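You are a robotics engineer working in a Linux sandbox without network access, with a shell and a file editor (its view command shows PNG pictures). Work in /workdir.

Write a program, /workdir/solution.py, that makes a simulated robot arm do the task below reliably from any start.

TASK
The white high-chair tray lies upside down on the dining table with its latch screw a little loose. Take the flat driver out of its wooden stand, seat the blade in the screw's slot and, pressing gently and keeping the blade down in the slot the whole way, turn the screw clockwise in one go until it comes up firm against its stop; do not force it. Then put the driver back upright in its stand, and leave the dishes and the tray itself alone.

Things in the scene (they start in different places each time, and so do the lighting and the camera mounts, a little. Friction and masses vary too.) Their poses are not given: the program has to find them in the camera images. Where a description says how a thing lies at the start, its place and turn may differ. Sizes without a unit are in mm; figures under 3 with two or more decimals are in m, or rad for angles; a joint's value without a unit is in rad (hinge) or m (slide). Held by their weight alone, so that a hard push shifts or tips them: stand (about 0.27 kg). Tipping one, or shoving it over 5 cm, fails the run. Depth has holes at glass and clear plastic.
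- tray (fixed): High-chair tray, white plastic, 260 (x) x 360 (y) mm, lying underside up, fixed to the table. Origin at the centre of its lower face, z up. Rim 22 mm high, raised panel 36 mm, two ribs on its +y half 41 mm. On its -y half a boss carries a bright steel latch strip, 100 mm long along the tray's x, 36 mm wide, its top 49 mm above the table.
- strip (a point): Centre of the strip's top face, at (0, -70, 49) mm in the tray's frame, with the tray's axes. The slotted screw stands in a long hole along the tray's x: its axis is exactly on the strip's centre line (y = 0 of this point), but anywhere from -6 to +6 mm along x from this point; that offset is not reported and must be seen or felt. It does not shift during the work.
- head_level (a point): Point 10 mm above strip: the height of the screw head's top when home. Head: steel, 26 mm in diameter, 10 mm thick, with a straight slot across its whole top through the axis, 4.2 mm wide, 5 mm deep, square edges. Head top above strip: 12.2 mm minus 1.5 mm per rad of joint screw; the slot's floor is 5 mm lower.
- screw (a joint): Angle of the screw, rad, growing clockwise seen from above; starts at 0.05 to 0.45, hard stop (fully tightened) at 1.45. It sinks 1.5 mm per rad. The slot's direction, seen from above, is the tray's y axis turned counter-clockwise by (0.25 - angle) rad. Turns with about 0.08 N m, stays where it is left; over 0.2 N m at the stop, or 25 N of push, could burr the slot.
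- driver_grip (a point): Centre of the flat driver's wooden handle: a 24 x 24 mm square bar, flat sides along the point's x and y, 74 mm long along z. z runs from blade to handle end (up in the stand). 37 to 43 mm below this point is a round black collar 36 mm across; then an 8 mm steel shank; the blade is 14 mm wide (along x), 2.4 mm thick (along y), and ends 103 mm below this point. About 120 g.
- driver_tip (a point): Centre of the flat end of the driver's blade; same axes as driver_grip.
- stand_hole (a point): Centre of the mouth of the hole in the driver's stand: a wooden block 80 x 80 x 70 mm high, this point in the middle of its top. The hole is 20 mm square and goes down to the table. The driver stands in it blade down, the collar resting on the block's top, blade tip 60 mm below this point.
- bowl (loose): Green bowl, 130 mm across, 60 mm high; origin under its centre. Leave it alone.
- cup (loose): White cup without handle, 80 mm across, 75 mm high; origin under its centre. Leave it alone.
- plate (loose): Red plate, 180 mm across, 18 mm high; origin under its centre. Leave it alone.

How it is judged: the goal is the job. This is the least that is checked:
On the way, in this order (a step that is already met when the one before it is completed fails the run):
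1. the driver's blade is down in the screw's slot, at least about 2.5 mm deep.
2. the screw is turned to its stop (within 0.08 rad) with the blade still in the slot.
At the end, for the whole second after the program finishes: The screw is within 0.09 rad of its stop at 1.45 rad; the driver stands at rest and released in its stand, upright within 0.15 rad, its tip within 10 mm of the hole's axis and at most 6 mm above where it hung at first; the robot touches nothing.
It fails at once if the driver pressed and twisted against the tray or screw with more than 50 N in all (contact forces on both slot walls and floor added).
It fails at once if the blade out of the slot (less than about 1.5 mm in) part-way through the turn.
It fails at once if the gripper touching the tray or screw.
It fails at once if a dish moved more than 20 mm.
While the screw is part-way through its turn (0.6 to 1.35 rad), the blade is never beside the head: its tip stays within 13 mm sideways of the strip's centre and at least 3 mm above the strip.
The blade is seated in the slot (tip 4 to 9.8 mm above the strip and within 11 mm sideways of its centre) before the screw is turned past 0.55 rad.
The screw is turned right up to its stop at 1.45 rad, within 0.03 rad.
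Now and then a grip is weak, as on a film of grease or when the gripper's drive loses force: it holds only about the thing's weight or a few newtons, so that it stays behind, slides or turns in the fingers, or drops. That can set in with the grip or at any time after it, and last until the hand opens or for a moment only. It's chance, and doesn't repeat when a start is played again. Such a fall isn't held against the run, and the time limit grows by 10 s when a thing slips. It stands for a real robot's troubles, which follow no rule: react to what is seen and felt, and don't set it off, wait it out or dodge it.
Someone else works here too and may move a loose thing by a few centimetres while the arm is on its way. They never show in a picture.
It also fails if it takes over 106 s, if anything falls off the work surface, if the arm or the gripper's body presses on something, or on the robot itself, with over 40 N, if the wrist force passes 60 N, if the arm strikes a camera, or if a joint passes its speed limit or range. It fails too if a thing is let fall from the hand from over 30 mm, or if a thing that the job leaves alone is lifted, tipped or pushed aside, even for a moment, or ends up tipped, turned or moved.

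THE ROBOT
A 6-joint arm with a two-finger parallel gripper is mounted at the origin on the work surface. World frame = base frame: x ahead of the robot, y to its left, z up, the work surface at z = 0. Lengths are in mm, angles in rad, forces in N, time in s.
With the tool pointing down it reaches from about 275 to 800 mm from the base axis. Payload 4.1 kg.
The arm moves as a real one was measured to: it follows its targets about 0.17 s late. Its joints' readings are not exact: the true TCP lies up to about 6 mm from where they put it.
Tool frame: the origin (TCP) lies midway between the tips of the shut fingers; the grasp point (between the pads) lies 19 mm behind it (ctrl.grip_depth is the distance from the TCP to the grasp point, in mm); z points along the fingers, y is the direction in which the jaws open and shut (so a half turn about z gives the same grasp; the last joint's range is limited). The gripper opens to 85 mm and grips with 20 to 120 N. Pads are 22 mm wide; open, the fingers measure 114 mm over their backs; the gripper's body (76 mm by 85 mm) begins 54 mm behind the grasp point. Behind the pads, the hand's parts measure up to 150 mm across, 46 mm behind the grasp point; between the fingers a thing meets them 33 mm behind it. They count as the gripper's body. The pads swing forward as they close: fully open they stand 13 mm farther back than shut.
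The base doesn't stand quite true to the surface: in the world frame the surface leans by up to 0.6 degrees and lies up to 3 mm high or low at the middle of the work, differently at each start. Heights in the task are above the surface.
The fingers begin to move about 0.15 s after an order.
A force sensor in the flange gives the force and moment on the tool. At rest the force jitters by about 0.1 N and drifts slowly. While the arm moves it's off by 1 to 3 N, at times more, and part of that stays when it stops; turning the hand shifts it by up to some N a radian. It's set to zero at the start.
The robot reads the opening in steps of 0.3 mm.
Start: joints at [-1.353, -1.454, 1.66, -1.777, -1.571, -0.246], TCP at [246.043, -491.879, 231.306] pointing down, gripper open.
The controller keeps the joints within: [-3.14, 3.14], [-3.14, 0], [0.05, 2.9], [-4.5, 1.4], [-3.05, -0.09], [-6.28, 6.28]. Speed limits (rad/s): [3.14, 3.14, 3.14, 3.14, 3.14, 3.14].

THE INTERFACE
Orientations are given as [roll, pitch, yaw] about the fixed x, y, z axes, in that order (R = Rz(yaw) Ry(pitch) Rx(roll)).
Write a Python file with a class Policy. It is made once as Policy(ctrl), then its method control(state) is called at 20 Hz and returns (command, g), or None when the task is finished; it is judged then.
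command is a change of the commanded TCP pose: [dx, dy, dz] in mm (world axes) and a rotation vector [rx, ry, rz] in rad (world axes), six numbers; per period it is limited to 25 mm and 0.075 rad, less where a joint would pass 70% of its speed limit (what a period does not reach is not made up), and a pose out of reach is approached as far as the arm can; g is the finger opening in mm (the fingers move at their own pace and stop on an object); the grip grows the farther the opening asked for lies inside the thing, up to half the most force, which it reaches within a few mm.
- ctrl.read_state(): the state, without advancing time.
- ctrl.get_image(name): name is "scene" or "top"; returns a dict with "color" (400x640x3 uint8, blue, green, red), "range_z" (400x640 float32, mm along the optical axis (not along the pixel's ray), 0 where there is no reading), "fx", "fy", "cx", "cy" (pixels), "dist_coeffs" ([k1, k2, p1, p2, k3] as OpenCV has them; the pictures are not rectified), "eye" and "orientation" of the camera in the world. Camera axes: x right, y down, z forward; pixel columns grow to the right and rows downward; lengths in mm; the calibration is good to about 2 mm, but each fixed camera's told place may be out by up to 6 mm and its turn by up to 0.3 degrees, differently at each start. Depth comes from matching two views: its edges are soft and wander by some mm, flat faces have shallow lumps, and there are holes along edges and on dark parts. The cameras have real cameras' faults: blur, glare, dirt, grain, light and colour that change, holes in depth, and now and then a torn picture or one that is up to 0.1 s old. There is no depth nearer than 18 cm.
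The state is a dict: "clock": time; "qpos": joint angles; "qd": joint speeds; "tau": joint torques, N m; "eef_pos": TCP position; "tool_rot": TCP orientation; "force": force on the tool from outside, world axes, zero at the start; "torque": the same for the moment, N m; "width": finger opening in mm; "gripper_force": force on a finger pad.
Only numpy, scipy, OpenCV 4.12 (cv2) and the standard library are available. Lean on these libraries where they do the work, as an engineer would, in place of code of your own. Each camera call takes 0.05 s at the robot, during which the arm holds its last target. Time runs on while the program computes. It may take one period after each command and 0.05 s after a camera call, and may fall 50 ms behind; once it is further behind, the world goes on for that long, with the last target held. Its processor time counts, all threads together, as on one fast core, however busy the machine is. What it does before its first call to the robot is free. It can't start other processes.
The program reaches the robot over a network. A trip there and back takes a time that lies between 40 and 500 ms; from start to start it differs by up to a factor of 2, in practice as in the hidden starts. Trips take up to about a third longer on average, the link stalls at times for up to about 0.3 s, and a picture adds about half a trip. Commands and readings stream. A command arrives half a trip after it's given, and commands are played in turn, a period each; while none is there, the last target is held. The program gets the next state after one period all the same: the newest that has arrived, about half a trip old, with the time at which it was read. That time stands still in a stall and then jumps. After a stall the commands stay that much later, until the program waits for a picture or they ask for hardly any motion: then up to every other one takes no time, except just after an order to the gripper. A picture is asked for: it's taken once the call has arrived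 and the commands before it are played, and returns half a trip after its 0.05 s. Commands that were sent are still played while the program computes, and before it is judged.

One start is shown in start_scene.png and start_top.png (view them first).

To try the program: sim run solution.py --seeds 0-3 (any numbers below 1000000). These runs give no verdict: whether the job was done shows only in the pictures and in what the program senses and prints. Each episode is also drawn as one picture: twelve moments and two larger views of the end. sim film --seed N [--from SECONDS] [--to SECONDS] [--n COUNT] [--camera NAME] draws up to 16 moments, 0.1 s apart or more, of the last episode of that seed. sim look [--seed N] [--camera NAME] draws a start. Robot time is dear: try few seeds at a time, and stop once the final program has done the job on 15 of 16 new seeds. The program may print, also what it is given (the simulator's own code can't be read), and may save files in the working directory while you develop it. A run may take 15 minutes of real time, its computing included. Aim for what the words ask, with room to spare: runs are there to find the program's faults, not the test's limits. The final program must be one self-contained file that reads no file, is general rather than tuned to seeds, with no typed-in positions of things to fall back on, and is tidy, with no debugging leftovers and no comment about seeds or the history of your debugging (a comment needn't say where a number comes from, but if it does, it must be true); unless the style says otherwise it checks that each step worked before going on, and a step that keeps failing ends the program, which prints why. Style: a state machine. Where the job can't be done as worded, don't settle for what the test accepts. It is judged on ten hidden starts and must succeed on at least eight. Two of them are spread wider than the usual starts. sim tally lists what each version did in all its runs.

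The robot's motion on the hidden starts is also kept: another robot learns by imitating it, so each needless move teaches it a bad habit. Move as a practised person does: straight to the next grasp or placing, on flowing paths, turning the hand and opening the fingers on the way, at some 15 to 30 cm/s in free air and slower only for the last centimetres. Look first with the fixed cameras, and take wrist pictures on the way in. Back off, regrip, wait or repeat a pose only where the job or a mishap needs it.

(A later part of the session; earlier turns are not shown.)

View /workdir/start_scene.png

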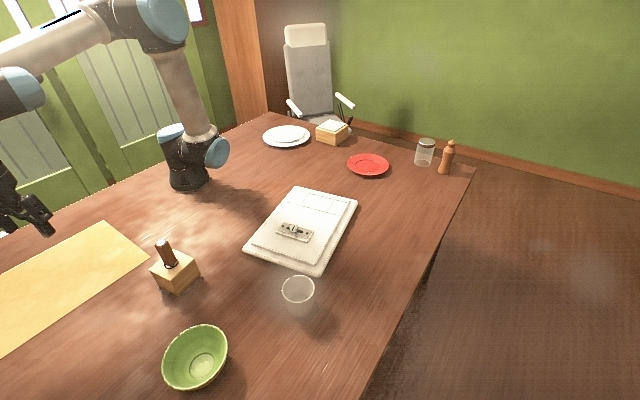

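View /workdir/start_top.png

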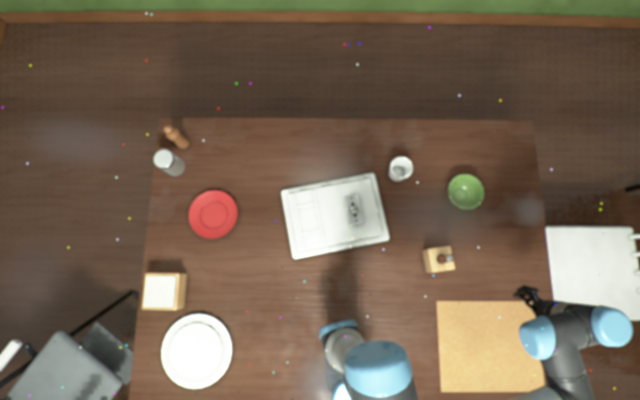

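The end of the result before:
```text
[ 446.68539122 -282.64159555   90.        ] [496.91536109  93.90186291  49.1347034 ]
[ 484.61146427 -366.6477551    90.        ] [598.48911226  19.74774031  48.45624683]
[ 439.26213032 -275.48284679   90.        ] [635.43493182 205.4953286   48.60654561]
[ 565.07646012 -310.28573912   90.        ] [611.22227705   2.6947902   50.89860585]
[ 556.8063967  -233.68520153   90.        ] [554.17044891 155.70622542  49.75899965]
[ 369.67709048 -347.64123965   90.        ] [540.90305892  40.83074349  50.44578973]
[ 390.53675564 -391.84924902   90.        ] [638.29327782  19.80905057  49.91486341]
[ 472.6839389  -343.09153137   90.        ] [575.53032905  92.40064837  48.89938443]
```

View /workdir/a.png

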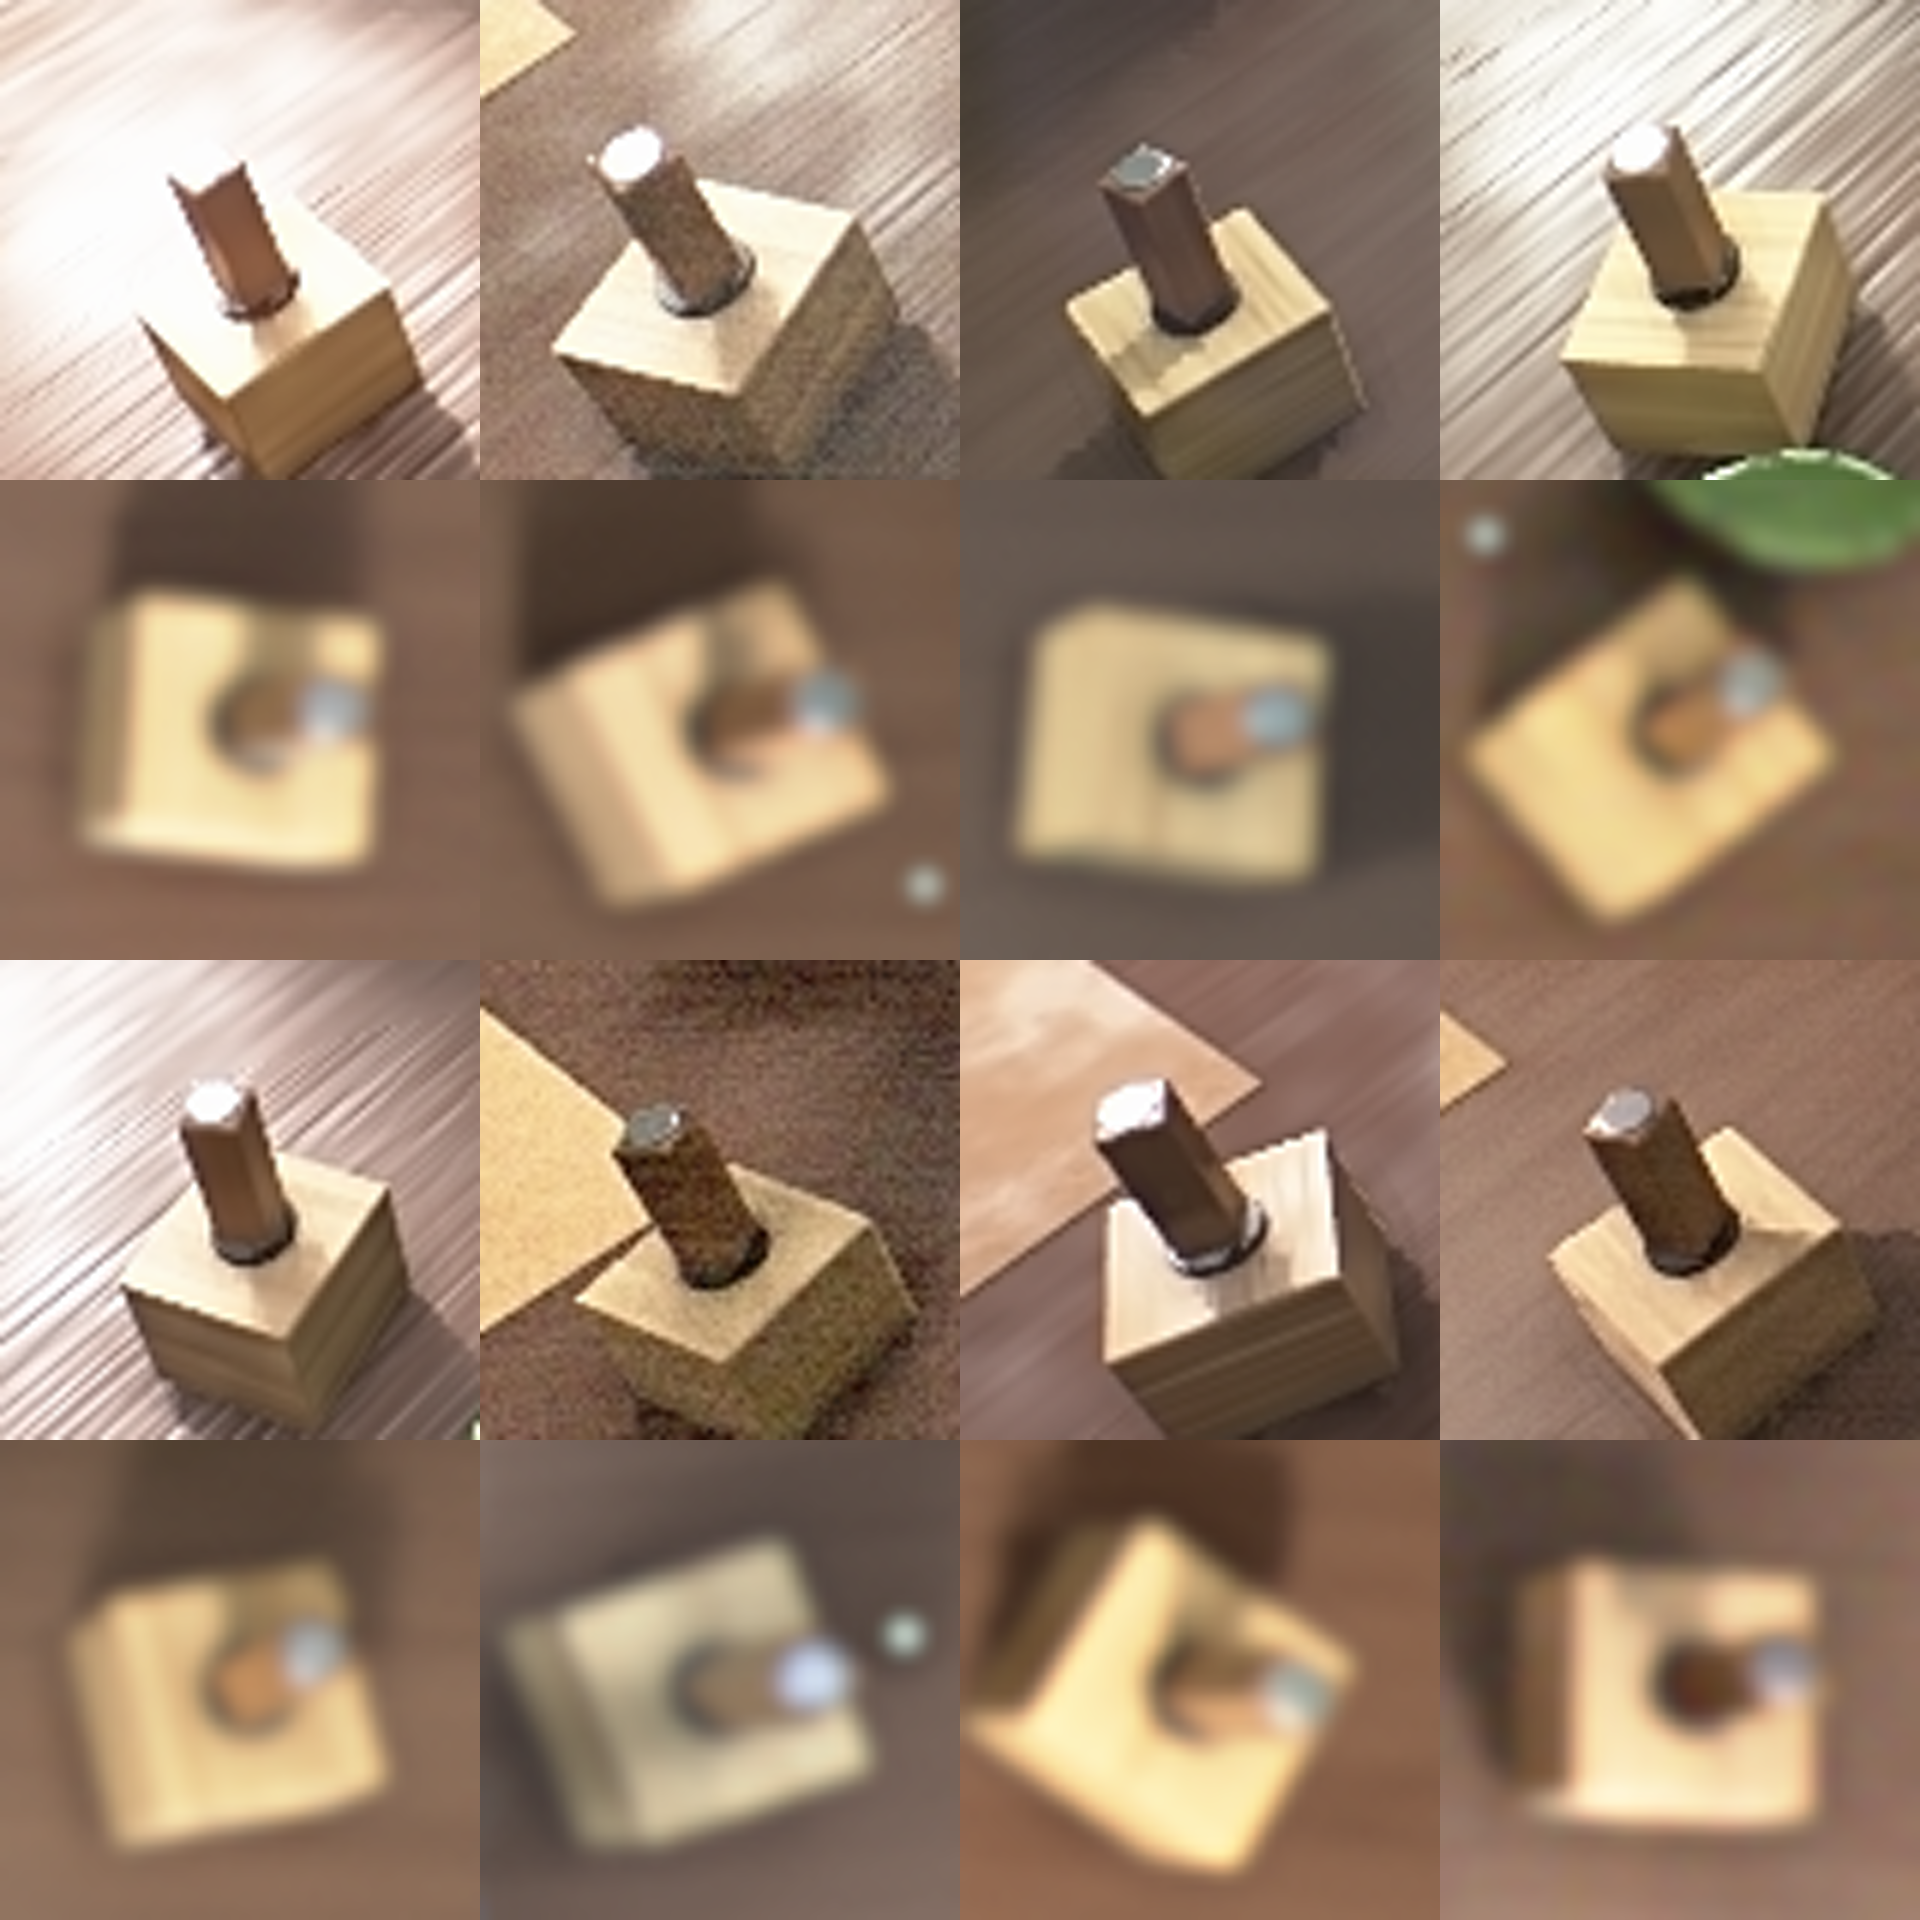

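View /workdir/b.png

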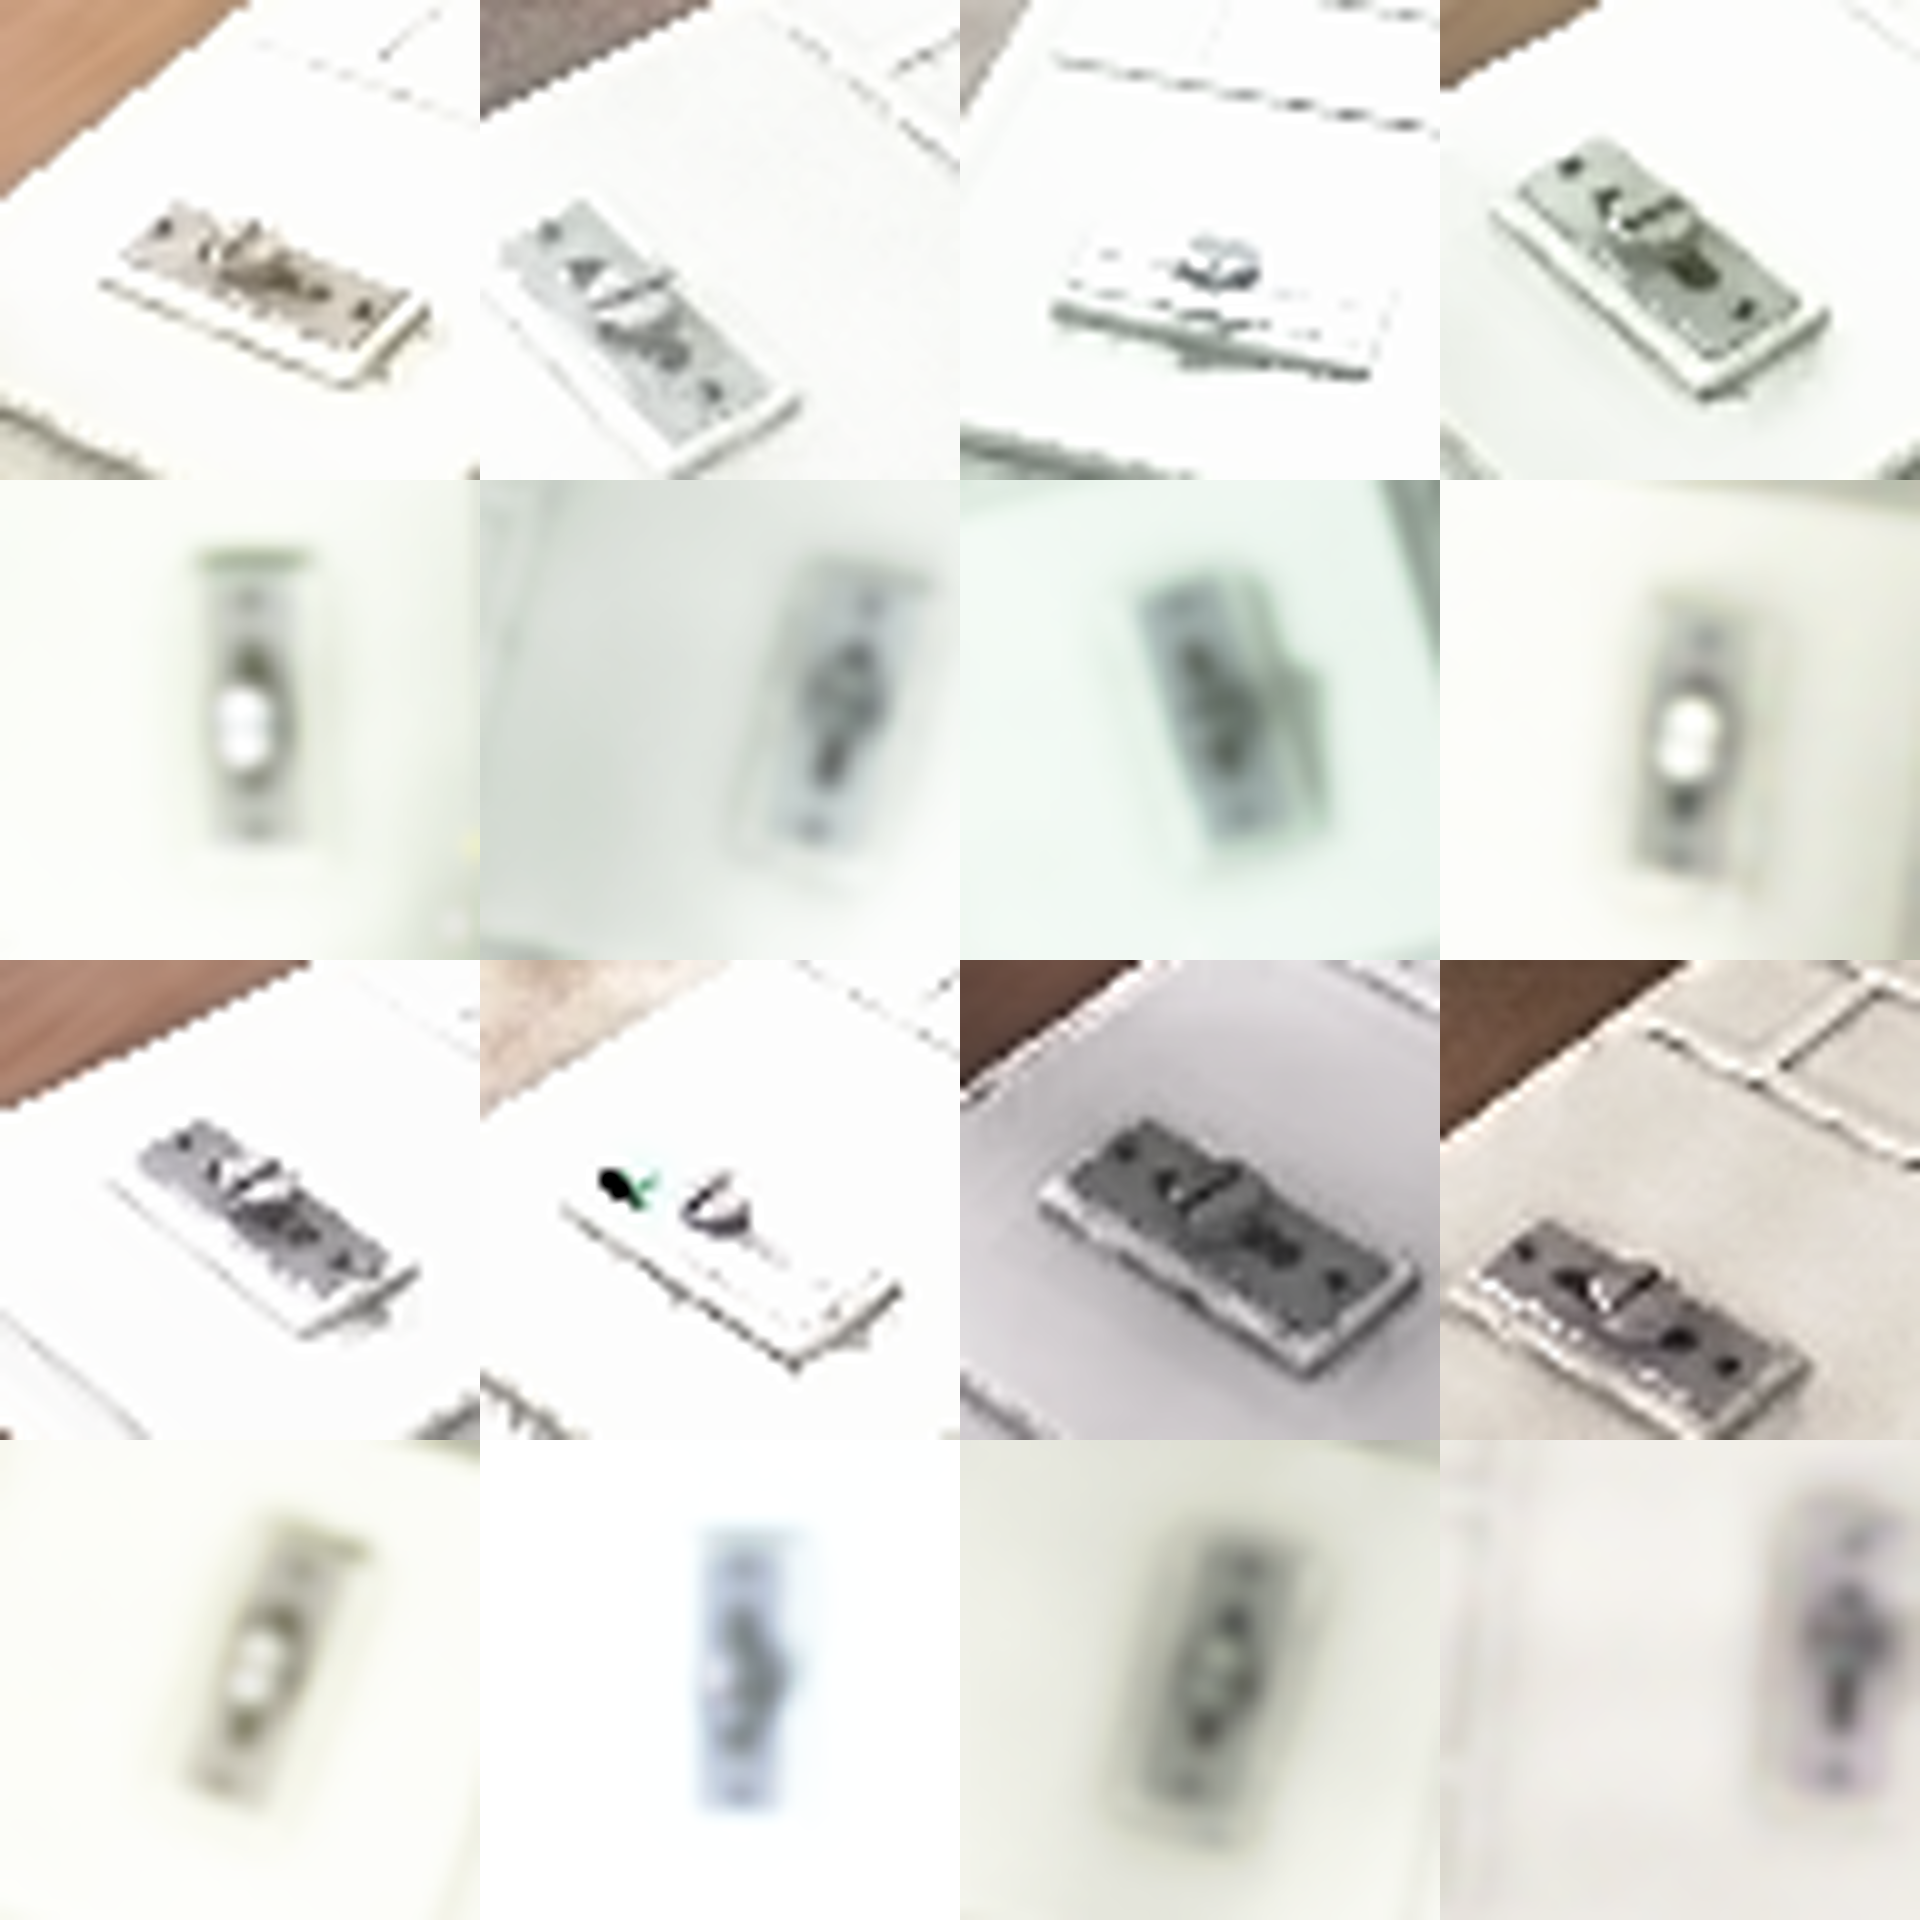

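```bash
cd /workdir; cat > vis.py <<'E'
import cv2
import numpy as np
from scipy import ndimage, optimize
from scipy.spatial.transform import Rotation

WORK_X, WORK_Y = (200.0, 880.0), (-620.0, 520.0)
WORK_MIDDLE = np.array([520.0, -100.0, 0.0])

def rot_z(a):
    c, s = np.cos(a), np.sin(a)
    return np.array([[c, -s, 0.0], [s, c, 0.0], [0.0, 0.0, 1.0]])

def to_world(pose, pts):
    return np.asarray(pts, float) @ rot_z(pose[2]).T + [pose[0], pose[1], 0.0]

def to_local(pose, pts):
    return (np.asarray(pts, float) - [pose[0], pose[1], 0.0]) @ rot_z(pose[2])

class Camera:
    def __init__(self, shot):
        self.K = np.array([[shot["fx"], 0, shot["cx"]], [0, shot["fy"], shot["cy"]], [0, 0, 1.0]])
        self.dist = np.asarray(shot["dist_coeffs"], float)
        self.eye = np.asarray(shot["eye"], float)
        self.R = Rotation.from_euler("xyz", shot["orientation"]).as_matrix()
        h, w = shot["range_z"].shape
        grid = np.mgrid[:h, :w][::-1].transpose(1, 2, 0).astype(np.float32)
        flat = cv2.undistortPoints(grid.reshape(-1, 1, 2), self.K, self.dist).reshape(h, w, 2)
        self.rays = np.dstack([flat, np.ones((h, w), np.float32)]) @ self.R.T
        pts = self.points(shot, 3)
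        keep = np.abs(pts[:, 2]) < 16
        A = np.c_[pts[:, :2] - WORK_MIDDLE[:2], np.ones(len(pts))]
        for band in (8, 5, 4, 4):
            self.plane = np.linalg.lstsq(A[keep], pts[keep, 2], rcond=None)[0]
            keep = np.abs(A @ self.plane - pts[:, 2]) < band
        level = Rotation.from_rotvec([-self.plane[1], self.plane[0], 0.0]).as_matrix()
        self.eye = level @ (self.eye - WORK_MIDDLE - [0, 0, self.plane[2]]) + WORK_MIDDLE
        self.R = level @ self.R
        self.rays = self.rays @ level.T

    def points(self, shot, step=1):
        z = shot["range_z"][::step, ::step]
        p = self.eye + self.rays[::step, ::step][z > 0] * z[z > 0][:, None]
        return p[(p[:, 0] > WORK_X[0]) & (p[:, 0] < WORK_X[1]) & (p[:, 1] > WORK_Y[0]) & (p[:, 1] < WORK_Y[1])]

    def project(self, pts):
        c = (np.asarray(pts, float) - self.eye) @ self.R
        n = c[..., :2] / c[..., 2:]
        r2 = (n ** 2).sum(-1, keepdims=True)
        n = n * (1 + r2 * (self.dist[0] + r2 * (self.dist[1] + r2 * self.dist[4])))
        return n * self.K[[0, 1], [0, 1]] + self.K[:2, 2]

def sample(img, uv):
    return ndimage.map_coordinates(img, [uv[..., 1], uv[..., 0]], order=1, mode="nearest")

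def rough_tray(pts):
    cell = 5.0
    panel = pts[(pts[:, 2] > 17) & (pts[:, 2] < 66)]
    ij = ((panel[:, :2] - [WORK_X[0], WORK_Y[0]]) / cell).astype(int)
    mask = np.zeros((int((WORK_Y[1] - WORK_Y[0]) / cell) + 1, int((WORK_X[1] - WORK_X[0]) / cell) + 1), np.uint8)
    mask[ij[:, 1], ij[:, 0]] = 1
    mask = cv2.morphologyEx(mask, cv2.MORPH_CLOSE, np.ones((3, 3), np.uint8))
    mask = ndimage.binary_fill_holes(mask).astype(np.uint8)
    mask = cv2.morphologyEx(mask, cv2.MORPH_OPEN, cv2.getStructuringElement(cv2.MORPH_ELLIPSE, (31, 31)))
    for contour in cv2.findContours(mask, cv2.RETR_EXTERNAL, cv2.CHAIN_APPROX_SIMPLE)[0]:
        centre, size, deg = cv2.minAreaRect(contour)
        if np.abs(np.sort(size) * cell - [255, 355]).max() > 35:
            continue
        x, y = (np.array(centre) + 0.5) * cell + [WORK_X[0], WORK_Y[0]]
        yaw = np.radians(deg) + (np.pi / 2 if size[0] > size[1] else 0)
        def boss_height(a):
            p = to_local((x, y, a), panel)
            return p[(np.abs(p[:, 0]) < 45) & (np.abs(p[:, 1] + 70) < 18), 2].mean()
        yaw = max((yaw, yaw + np.pi), key=boss_height)
        return np.array([x, y, (yaw + np.pi) % (2 * np.pi) - np.pi])
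    return None

def box_distance(p, half, z0, z1):
    q = np.abs(p - [0, 0, (z0 + z1) / 2]) - [half, half, (z1 - z0) / 2]
    return np.linalg.norm(np.maximum(q, 0), axis=1) + np.minimum(q.max(1), 0)

def fit_stand(pts, guess):
    near = pts[(np.hypot(*(pts[:, :2] - guess[:2]).T) < 72) & (pts[:, 2] > 12) & (pts[:, 2] < 155)]
    def res(pose):
        p = to_local(pose, near)
        return np.minimum(box_distance(p, 40, -50, 70), box_distance(p, 12, 0, 150))
    fits=[optimize.least_squares(res, [guess[0],guess[1],a], loss="cauchy", f_scale=2.0, x_scale=[1, 1, 0.03]) for a in (-.5,0,.5)]
    f=min(fits,key=lambda f:f.cost)
    return f.x, np.mean(np.abs(f.fun)<3), len(near)
E
cat > t1.py <<'E'
from vis import *
import pickle,time
np.set_printoptions(precision=3,suppress=True)
D=[pickle.load(open(f'data/g{i}.pkl','rb')) for i in range(8)]
rows=[]
for d in D:
    col=[]
    for k in (1,0):
        t=time.time();shot=d['im'][k][1]; c=Camera(shot); P=c.points(shot); t1=time.time()-t
        tr=rough_tray(P)
        if k==1:
            m=(P[:,2]>110)&(P[:,2]<170)&(P[:,0]>330)&(P[:,0]<750)&(P[:,1]<-100)&(P[:,1]>-480); g=np.median(P[m],0); T=tr
        print(k,c.plane*[1000,1000,1],tr,fit_stand(P,g),round(t1,3))
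        x,y=np.meshgrid(np.arange(-200,200,1.),np.arange(200,-200,-1.))
        uv=c.project(to_world(tr,np.dstack([x,y,0*x+22]))).astype(np.float32)
        im=cv2.remap(shot['color'],uv[...,0],uv[...,1],cv2.INTER_CUBIC); cv2.rectangle(im,(70,20),(330,380),(0,0,255))
        col.append(im)
    rows.append(np.vstack(col))
cv2.imwrite('a.png',np.vstack([np.hstack(rows[:4]),np.hstack(rows[4:])]))
E
python3 t1.py
```

View /workdir/a.png

```text
1 [ 8.853 -0.063  2.75 ] [502.699 162.641   0.027] (array([ 452.449, -288.275,   -0.008]), np.float64(0.6444444444444445), 675) 0.053
0 [10.451  1.33  -5.629] [503.596 156.321   0.03 ] (array([ 450.319, -284.978,   -0.105]), np.float64(0.8491895701198027), 1419) 0.038
1 [-0.695  7.295  5.946] [619.039  44.069  -0.273] (array([ 484.937, -373.056,    0.313]), np.float64(0.6736111111111112), 720) 0.034
0 [-4.685  9.073  4.542] [616.5    44.5    -0.322] (array([ 477.801, -374.008,    0.382]), np.float64(0.8782467532467533), 1848) 0.034
1 [-9.222  5.141 -3.907] [625.641 275.564   0.257] (array([ 440.091, -280.279,   -0.177]), np.float64(0.6533923303834809), 678) 0.034
0 [-8.103  2.638  0.106] [634.481 248.066   0.278] (array([ 443.044, -289.756,    1.391]), np.float64(0.8564690026954178), 1484) 0.035
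1 [ 3.666  7.081 -2.761] [621.919  71.52   -0.237] (array([ 569.407, -313.401,    0.437]), np.float64(0.5974643423137876), 631) 0.034
0 [ 1.828 12.336 -3.993] [615.074  69.688  -0.231] (array([ 558.735, -307.834,    0.545]), np.float64(0.8602520045819015), 1746) 0.035
1 [-7.972 -1.283  5.091] [574.412 215.147  -0.245] (array([ 560.487, -236.137,    0.207]), np.float64(0.6069078947368421), 608) 0.034
0 [-9.457 -0.046 10.307] [579.372 208.204  -0.284] (array([ 561.611, -237.044,   -1.273]), np.float64(0.8741517581739667), 1621) 0.035
1 [-0.065  9.512 -7.515] [550.615 104.923  -0.124] (array([ 369.129, -354.611,    0.286]), np.float64(0.5495750708215298), 706) 0.035
0 [-2.881  6.439  1.738] [558.567 101.11   -0.131] (array([ 374.878, -357.673,    0.208]), np.float64(0.8432400932400932), 1716) 0.034
1 [ 8.255  7.2   -2.119] [655.75   87.75   -0.142] (array([ 390.577, -397.593,    1.146]), np.float64(0.6726804123711341), 776) 0.034
0 [1.356 9.176 2.249] [658.55   82.35   -0.142] (array([ 387.89 , -392.777,    1.049]), np.float64(0.8987025948103793), 2004) 0.036
1 [-5.842 -2.744 10.462] [586.883 107.916  -0.074] (array([ 473.865, -346.954,   -0.006]), np.float64(0.6013422818791946), 745) 0.034
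0 [-5.071  1.862  6.817] [595.81   96.276  -0.059] (array([ 477.986, -346.165,   -0.055]), np.float64(0.8466435185185185), 1728) 0.034
```

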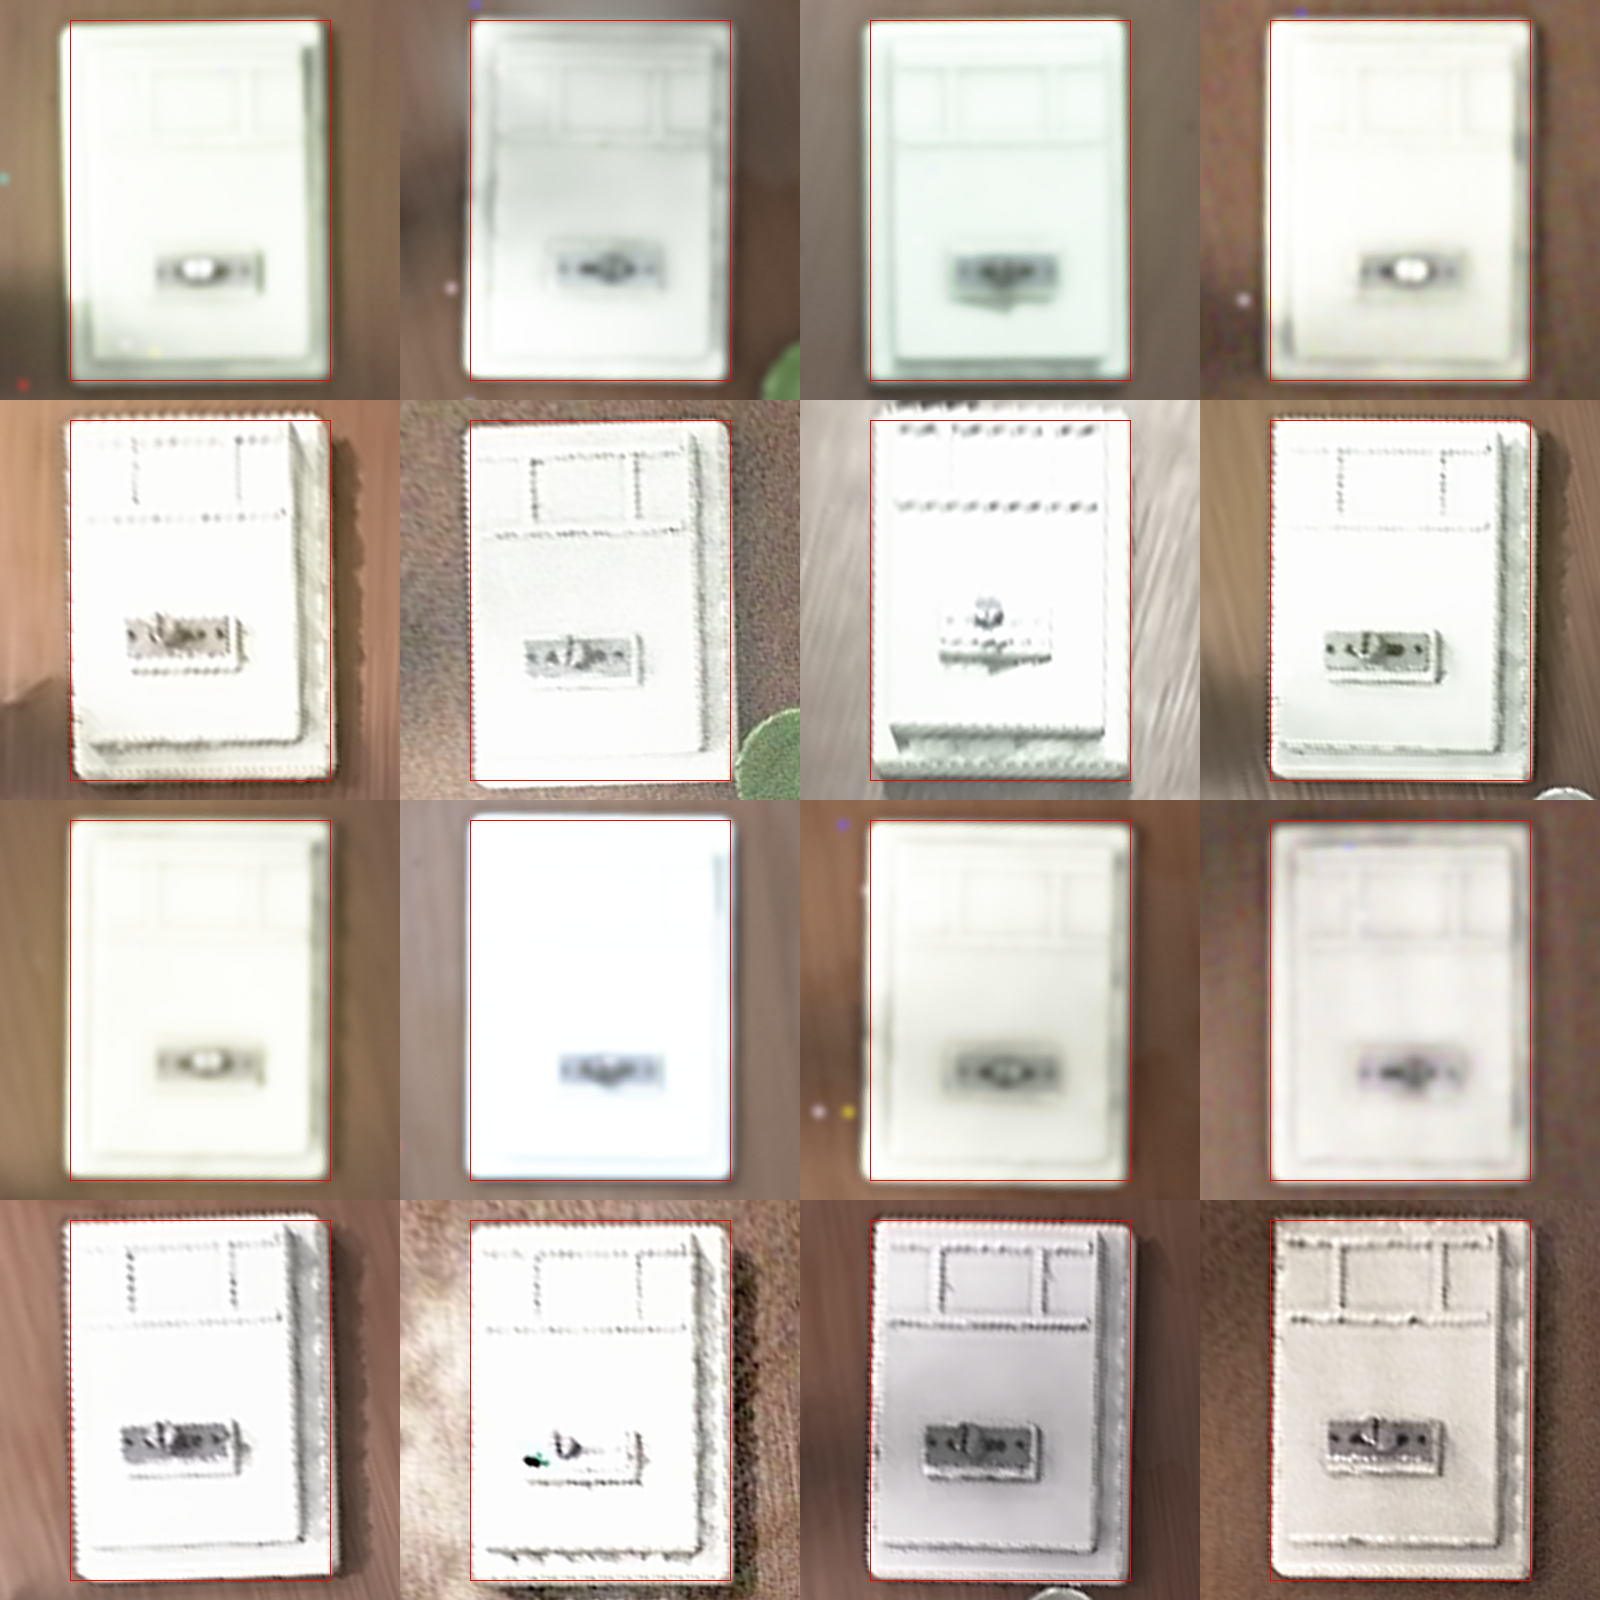

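```bash
cd /workdir; cat >> vis.py <<'E'

def outline(corners, n, margin=0.12):
    """Points along a closed polygon's sides, and the outward normals there."""
    corners = np.asarray(corners, float)
    side = np.roll(corners, -1, 0) - corners
    t = np.linspace(margin, 1 - margin, n)[None, :, None]
    pts = corners[:, None] + t * side[:, None]
    normal = np.cross(side, [0, 0, 1.0])
    normal /= np.linalg.norm(normal, axis=1, keepdims=True)
    return pts.reshape(-1, 3), np.repeat(normal, n, 0)

def rectangle(hx, hy, z):
    return np.array([[hx, -hy, z], [hx, hy, z], [-hx, hy, z], [-hx, -hy, z]], float)

def refine_tray(cam, color, pose):
    grey = color.min(2).astype(np.float32)
    pts, normal = outline(rectangle(130, 180, 22), 24)
    steps = np.arange(-20, 20.1, 0.5)
    for _ in range(2):
        profile = sample(grey, cam.project(to_world(pose, pts[:, None] + steps[None, :, None] * normal[:, None])))
        found = to_world(pose, pts + normal * steps[ndimage.gaussian_filter1d(profile, 4, order=1, mode="nearest").argmin(1)][:, None])
        def res(v):
            return ((to_local(v, found) - pts) * normal).sum(1) - v[3]
        fit = optimize.least_squares(res, np.r_[pose, 0], loss="cauchy", x_scale=[1, 1, 0.01, 1])
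        pose = fit.x[:3]
    return pose, fit.x[3], np.mean(np.abs(fit.fun)<1.5)
E
cat > t2.py <<'E'
from vis import *
import pickle,time
np.set_printoptions(precision=3,suppress=True)
D=[pickle.load(open(f'data/g{i}.pkl','rb')) for i in range(8)]
rows=[]
for d in D:
    col=[]
    for k in (1,0):
        shot=d['im'][k][1]; c=Camera(shot); P=c.points(shot)
        if k==1: tr=rough_tray(P)
        tr,g,q=refine_tray(c,shot['color'],tr); print(k,tr,round(g,2),q)
        x,y=np.meshgrid(np.arange(-80,80,1/3),np.arange(-25,-115,-1/3))
        for z in ((49,) if k else (49,61)):
            uv=c.project(to_world(tr,np.dstack([x,y,0*x+z]))).astype(np.float32)
            im=cv2.remap(np.mean([d['im'][k+2*j][1]['color'] for j in range(3)],0).astype(np.uint8),uv[...,0],uv[...,1],cv2.INTER_CUBIC)
            if z==49: cv2.rectangle(im,(90,135-54),(390,135+54),(0,0,255))
            else: cv2.circle(im,(240,135),39,(0,0,255))
            col.append(im)
    rows.append(np.vstack(col))
cv2.imwrite('a.png',np.vstack([np.hstack(rows[:4]),np.hstack(rows[4:])]))
E
python3 t2.py
```

View /workdir/a.png

```text
1 [498.741 160.757   0.049] -0.31 0.8229166666666666
0 [504.044 158.597   0.051] 1.21 0.90625
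1 [618.858  44.027  -0.289] -0.53 0.8541666666666666
0 [616.918  40.443  -0.291] 1.21 0.9791666666666666
1 [621.821 274.146   0.27 ] 0.68 1.0
0 [631.534 262.222   0.27 ] -2.49 0.6354166666666666
1 [620.077  71.596  -0.241] 1.31 0.8541666666666666
0 [618.315  69.193  -0.246] 0.58 0.9166666666666666
1 [572.813 217.148  -0.256] -0.16 0.9479166666666666
0 [581.929 209.67   -0.249] 0.51 0.9166666666666666
1 [549.884 109.227  -0.13 ] 2.27 1.0
0 [559.622  96.092  -0.128] 0.09 0.8854166666666666
1 [652.784  85.1    -0.161] 0.78 0.9166666666666666
0 [659.525  80.512  -0.168] -0.11 0.9895833333333334
1 [587.097 104.535  -0.074] -0.32 0.9895833333333334
0 [599.058  98.392  -0.07 ] -0.31 0.96875
```

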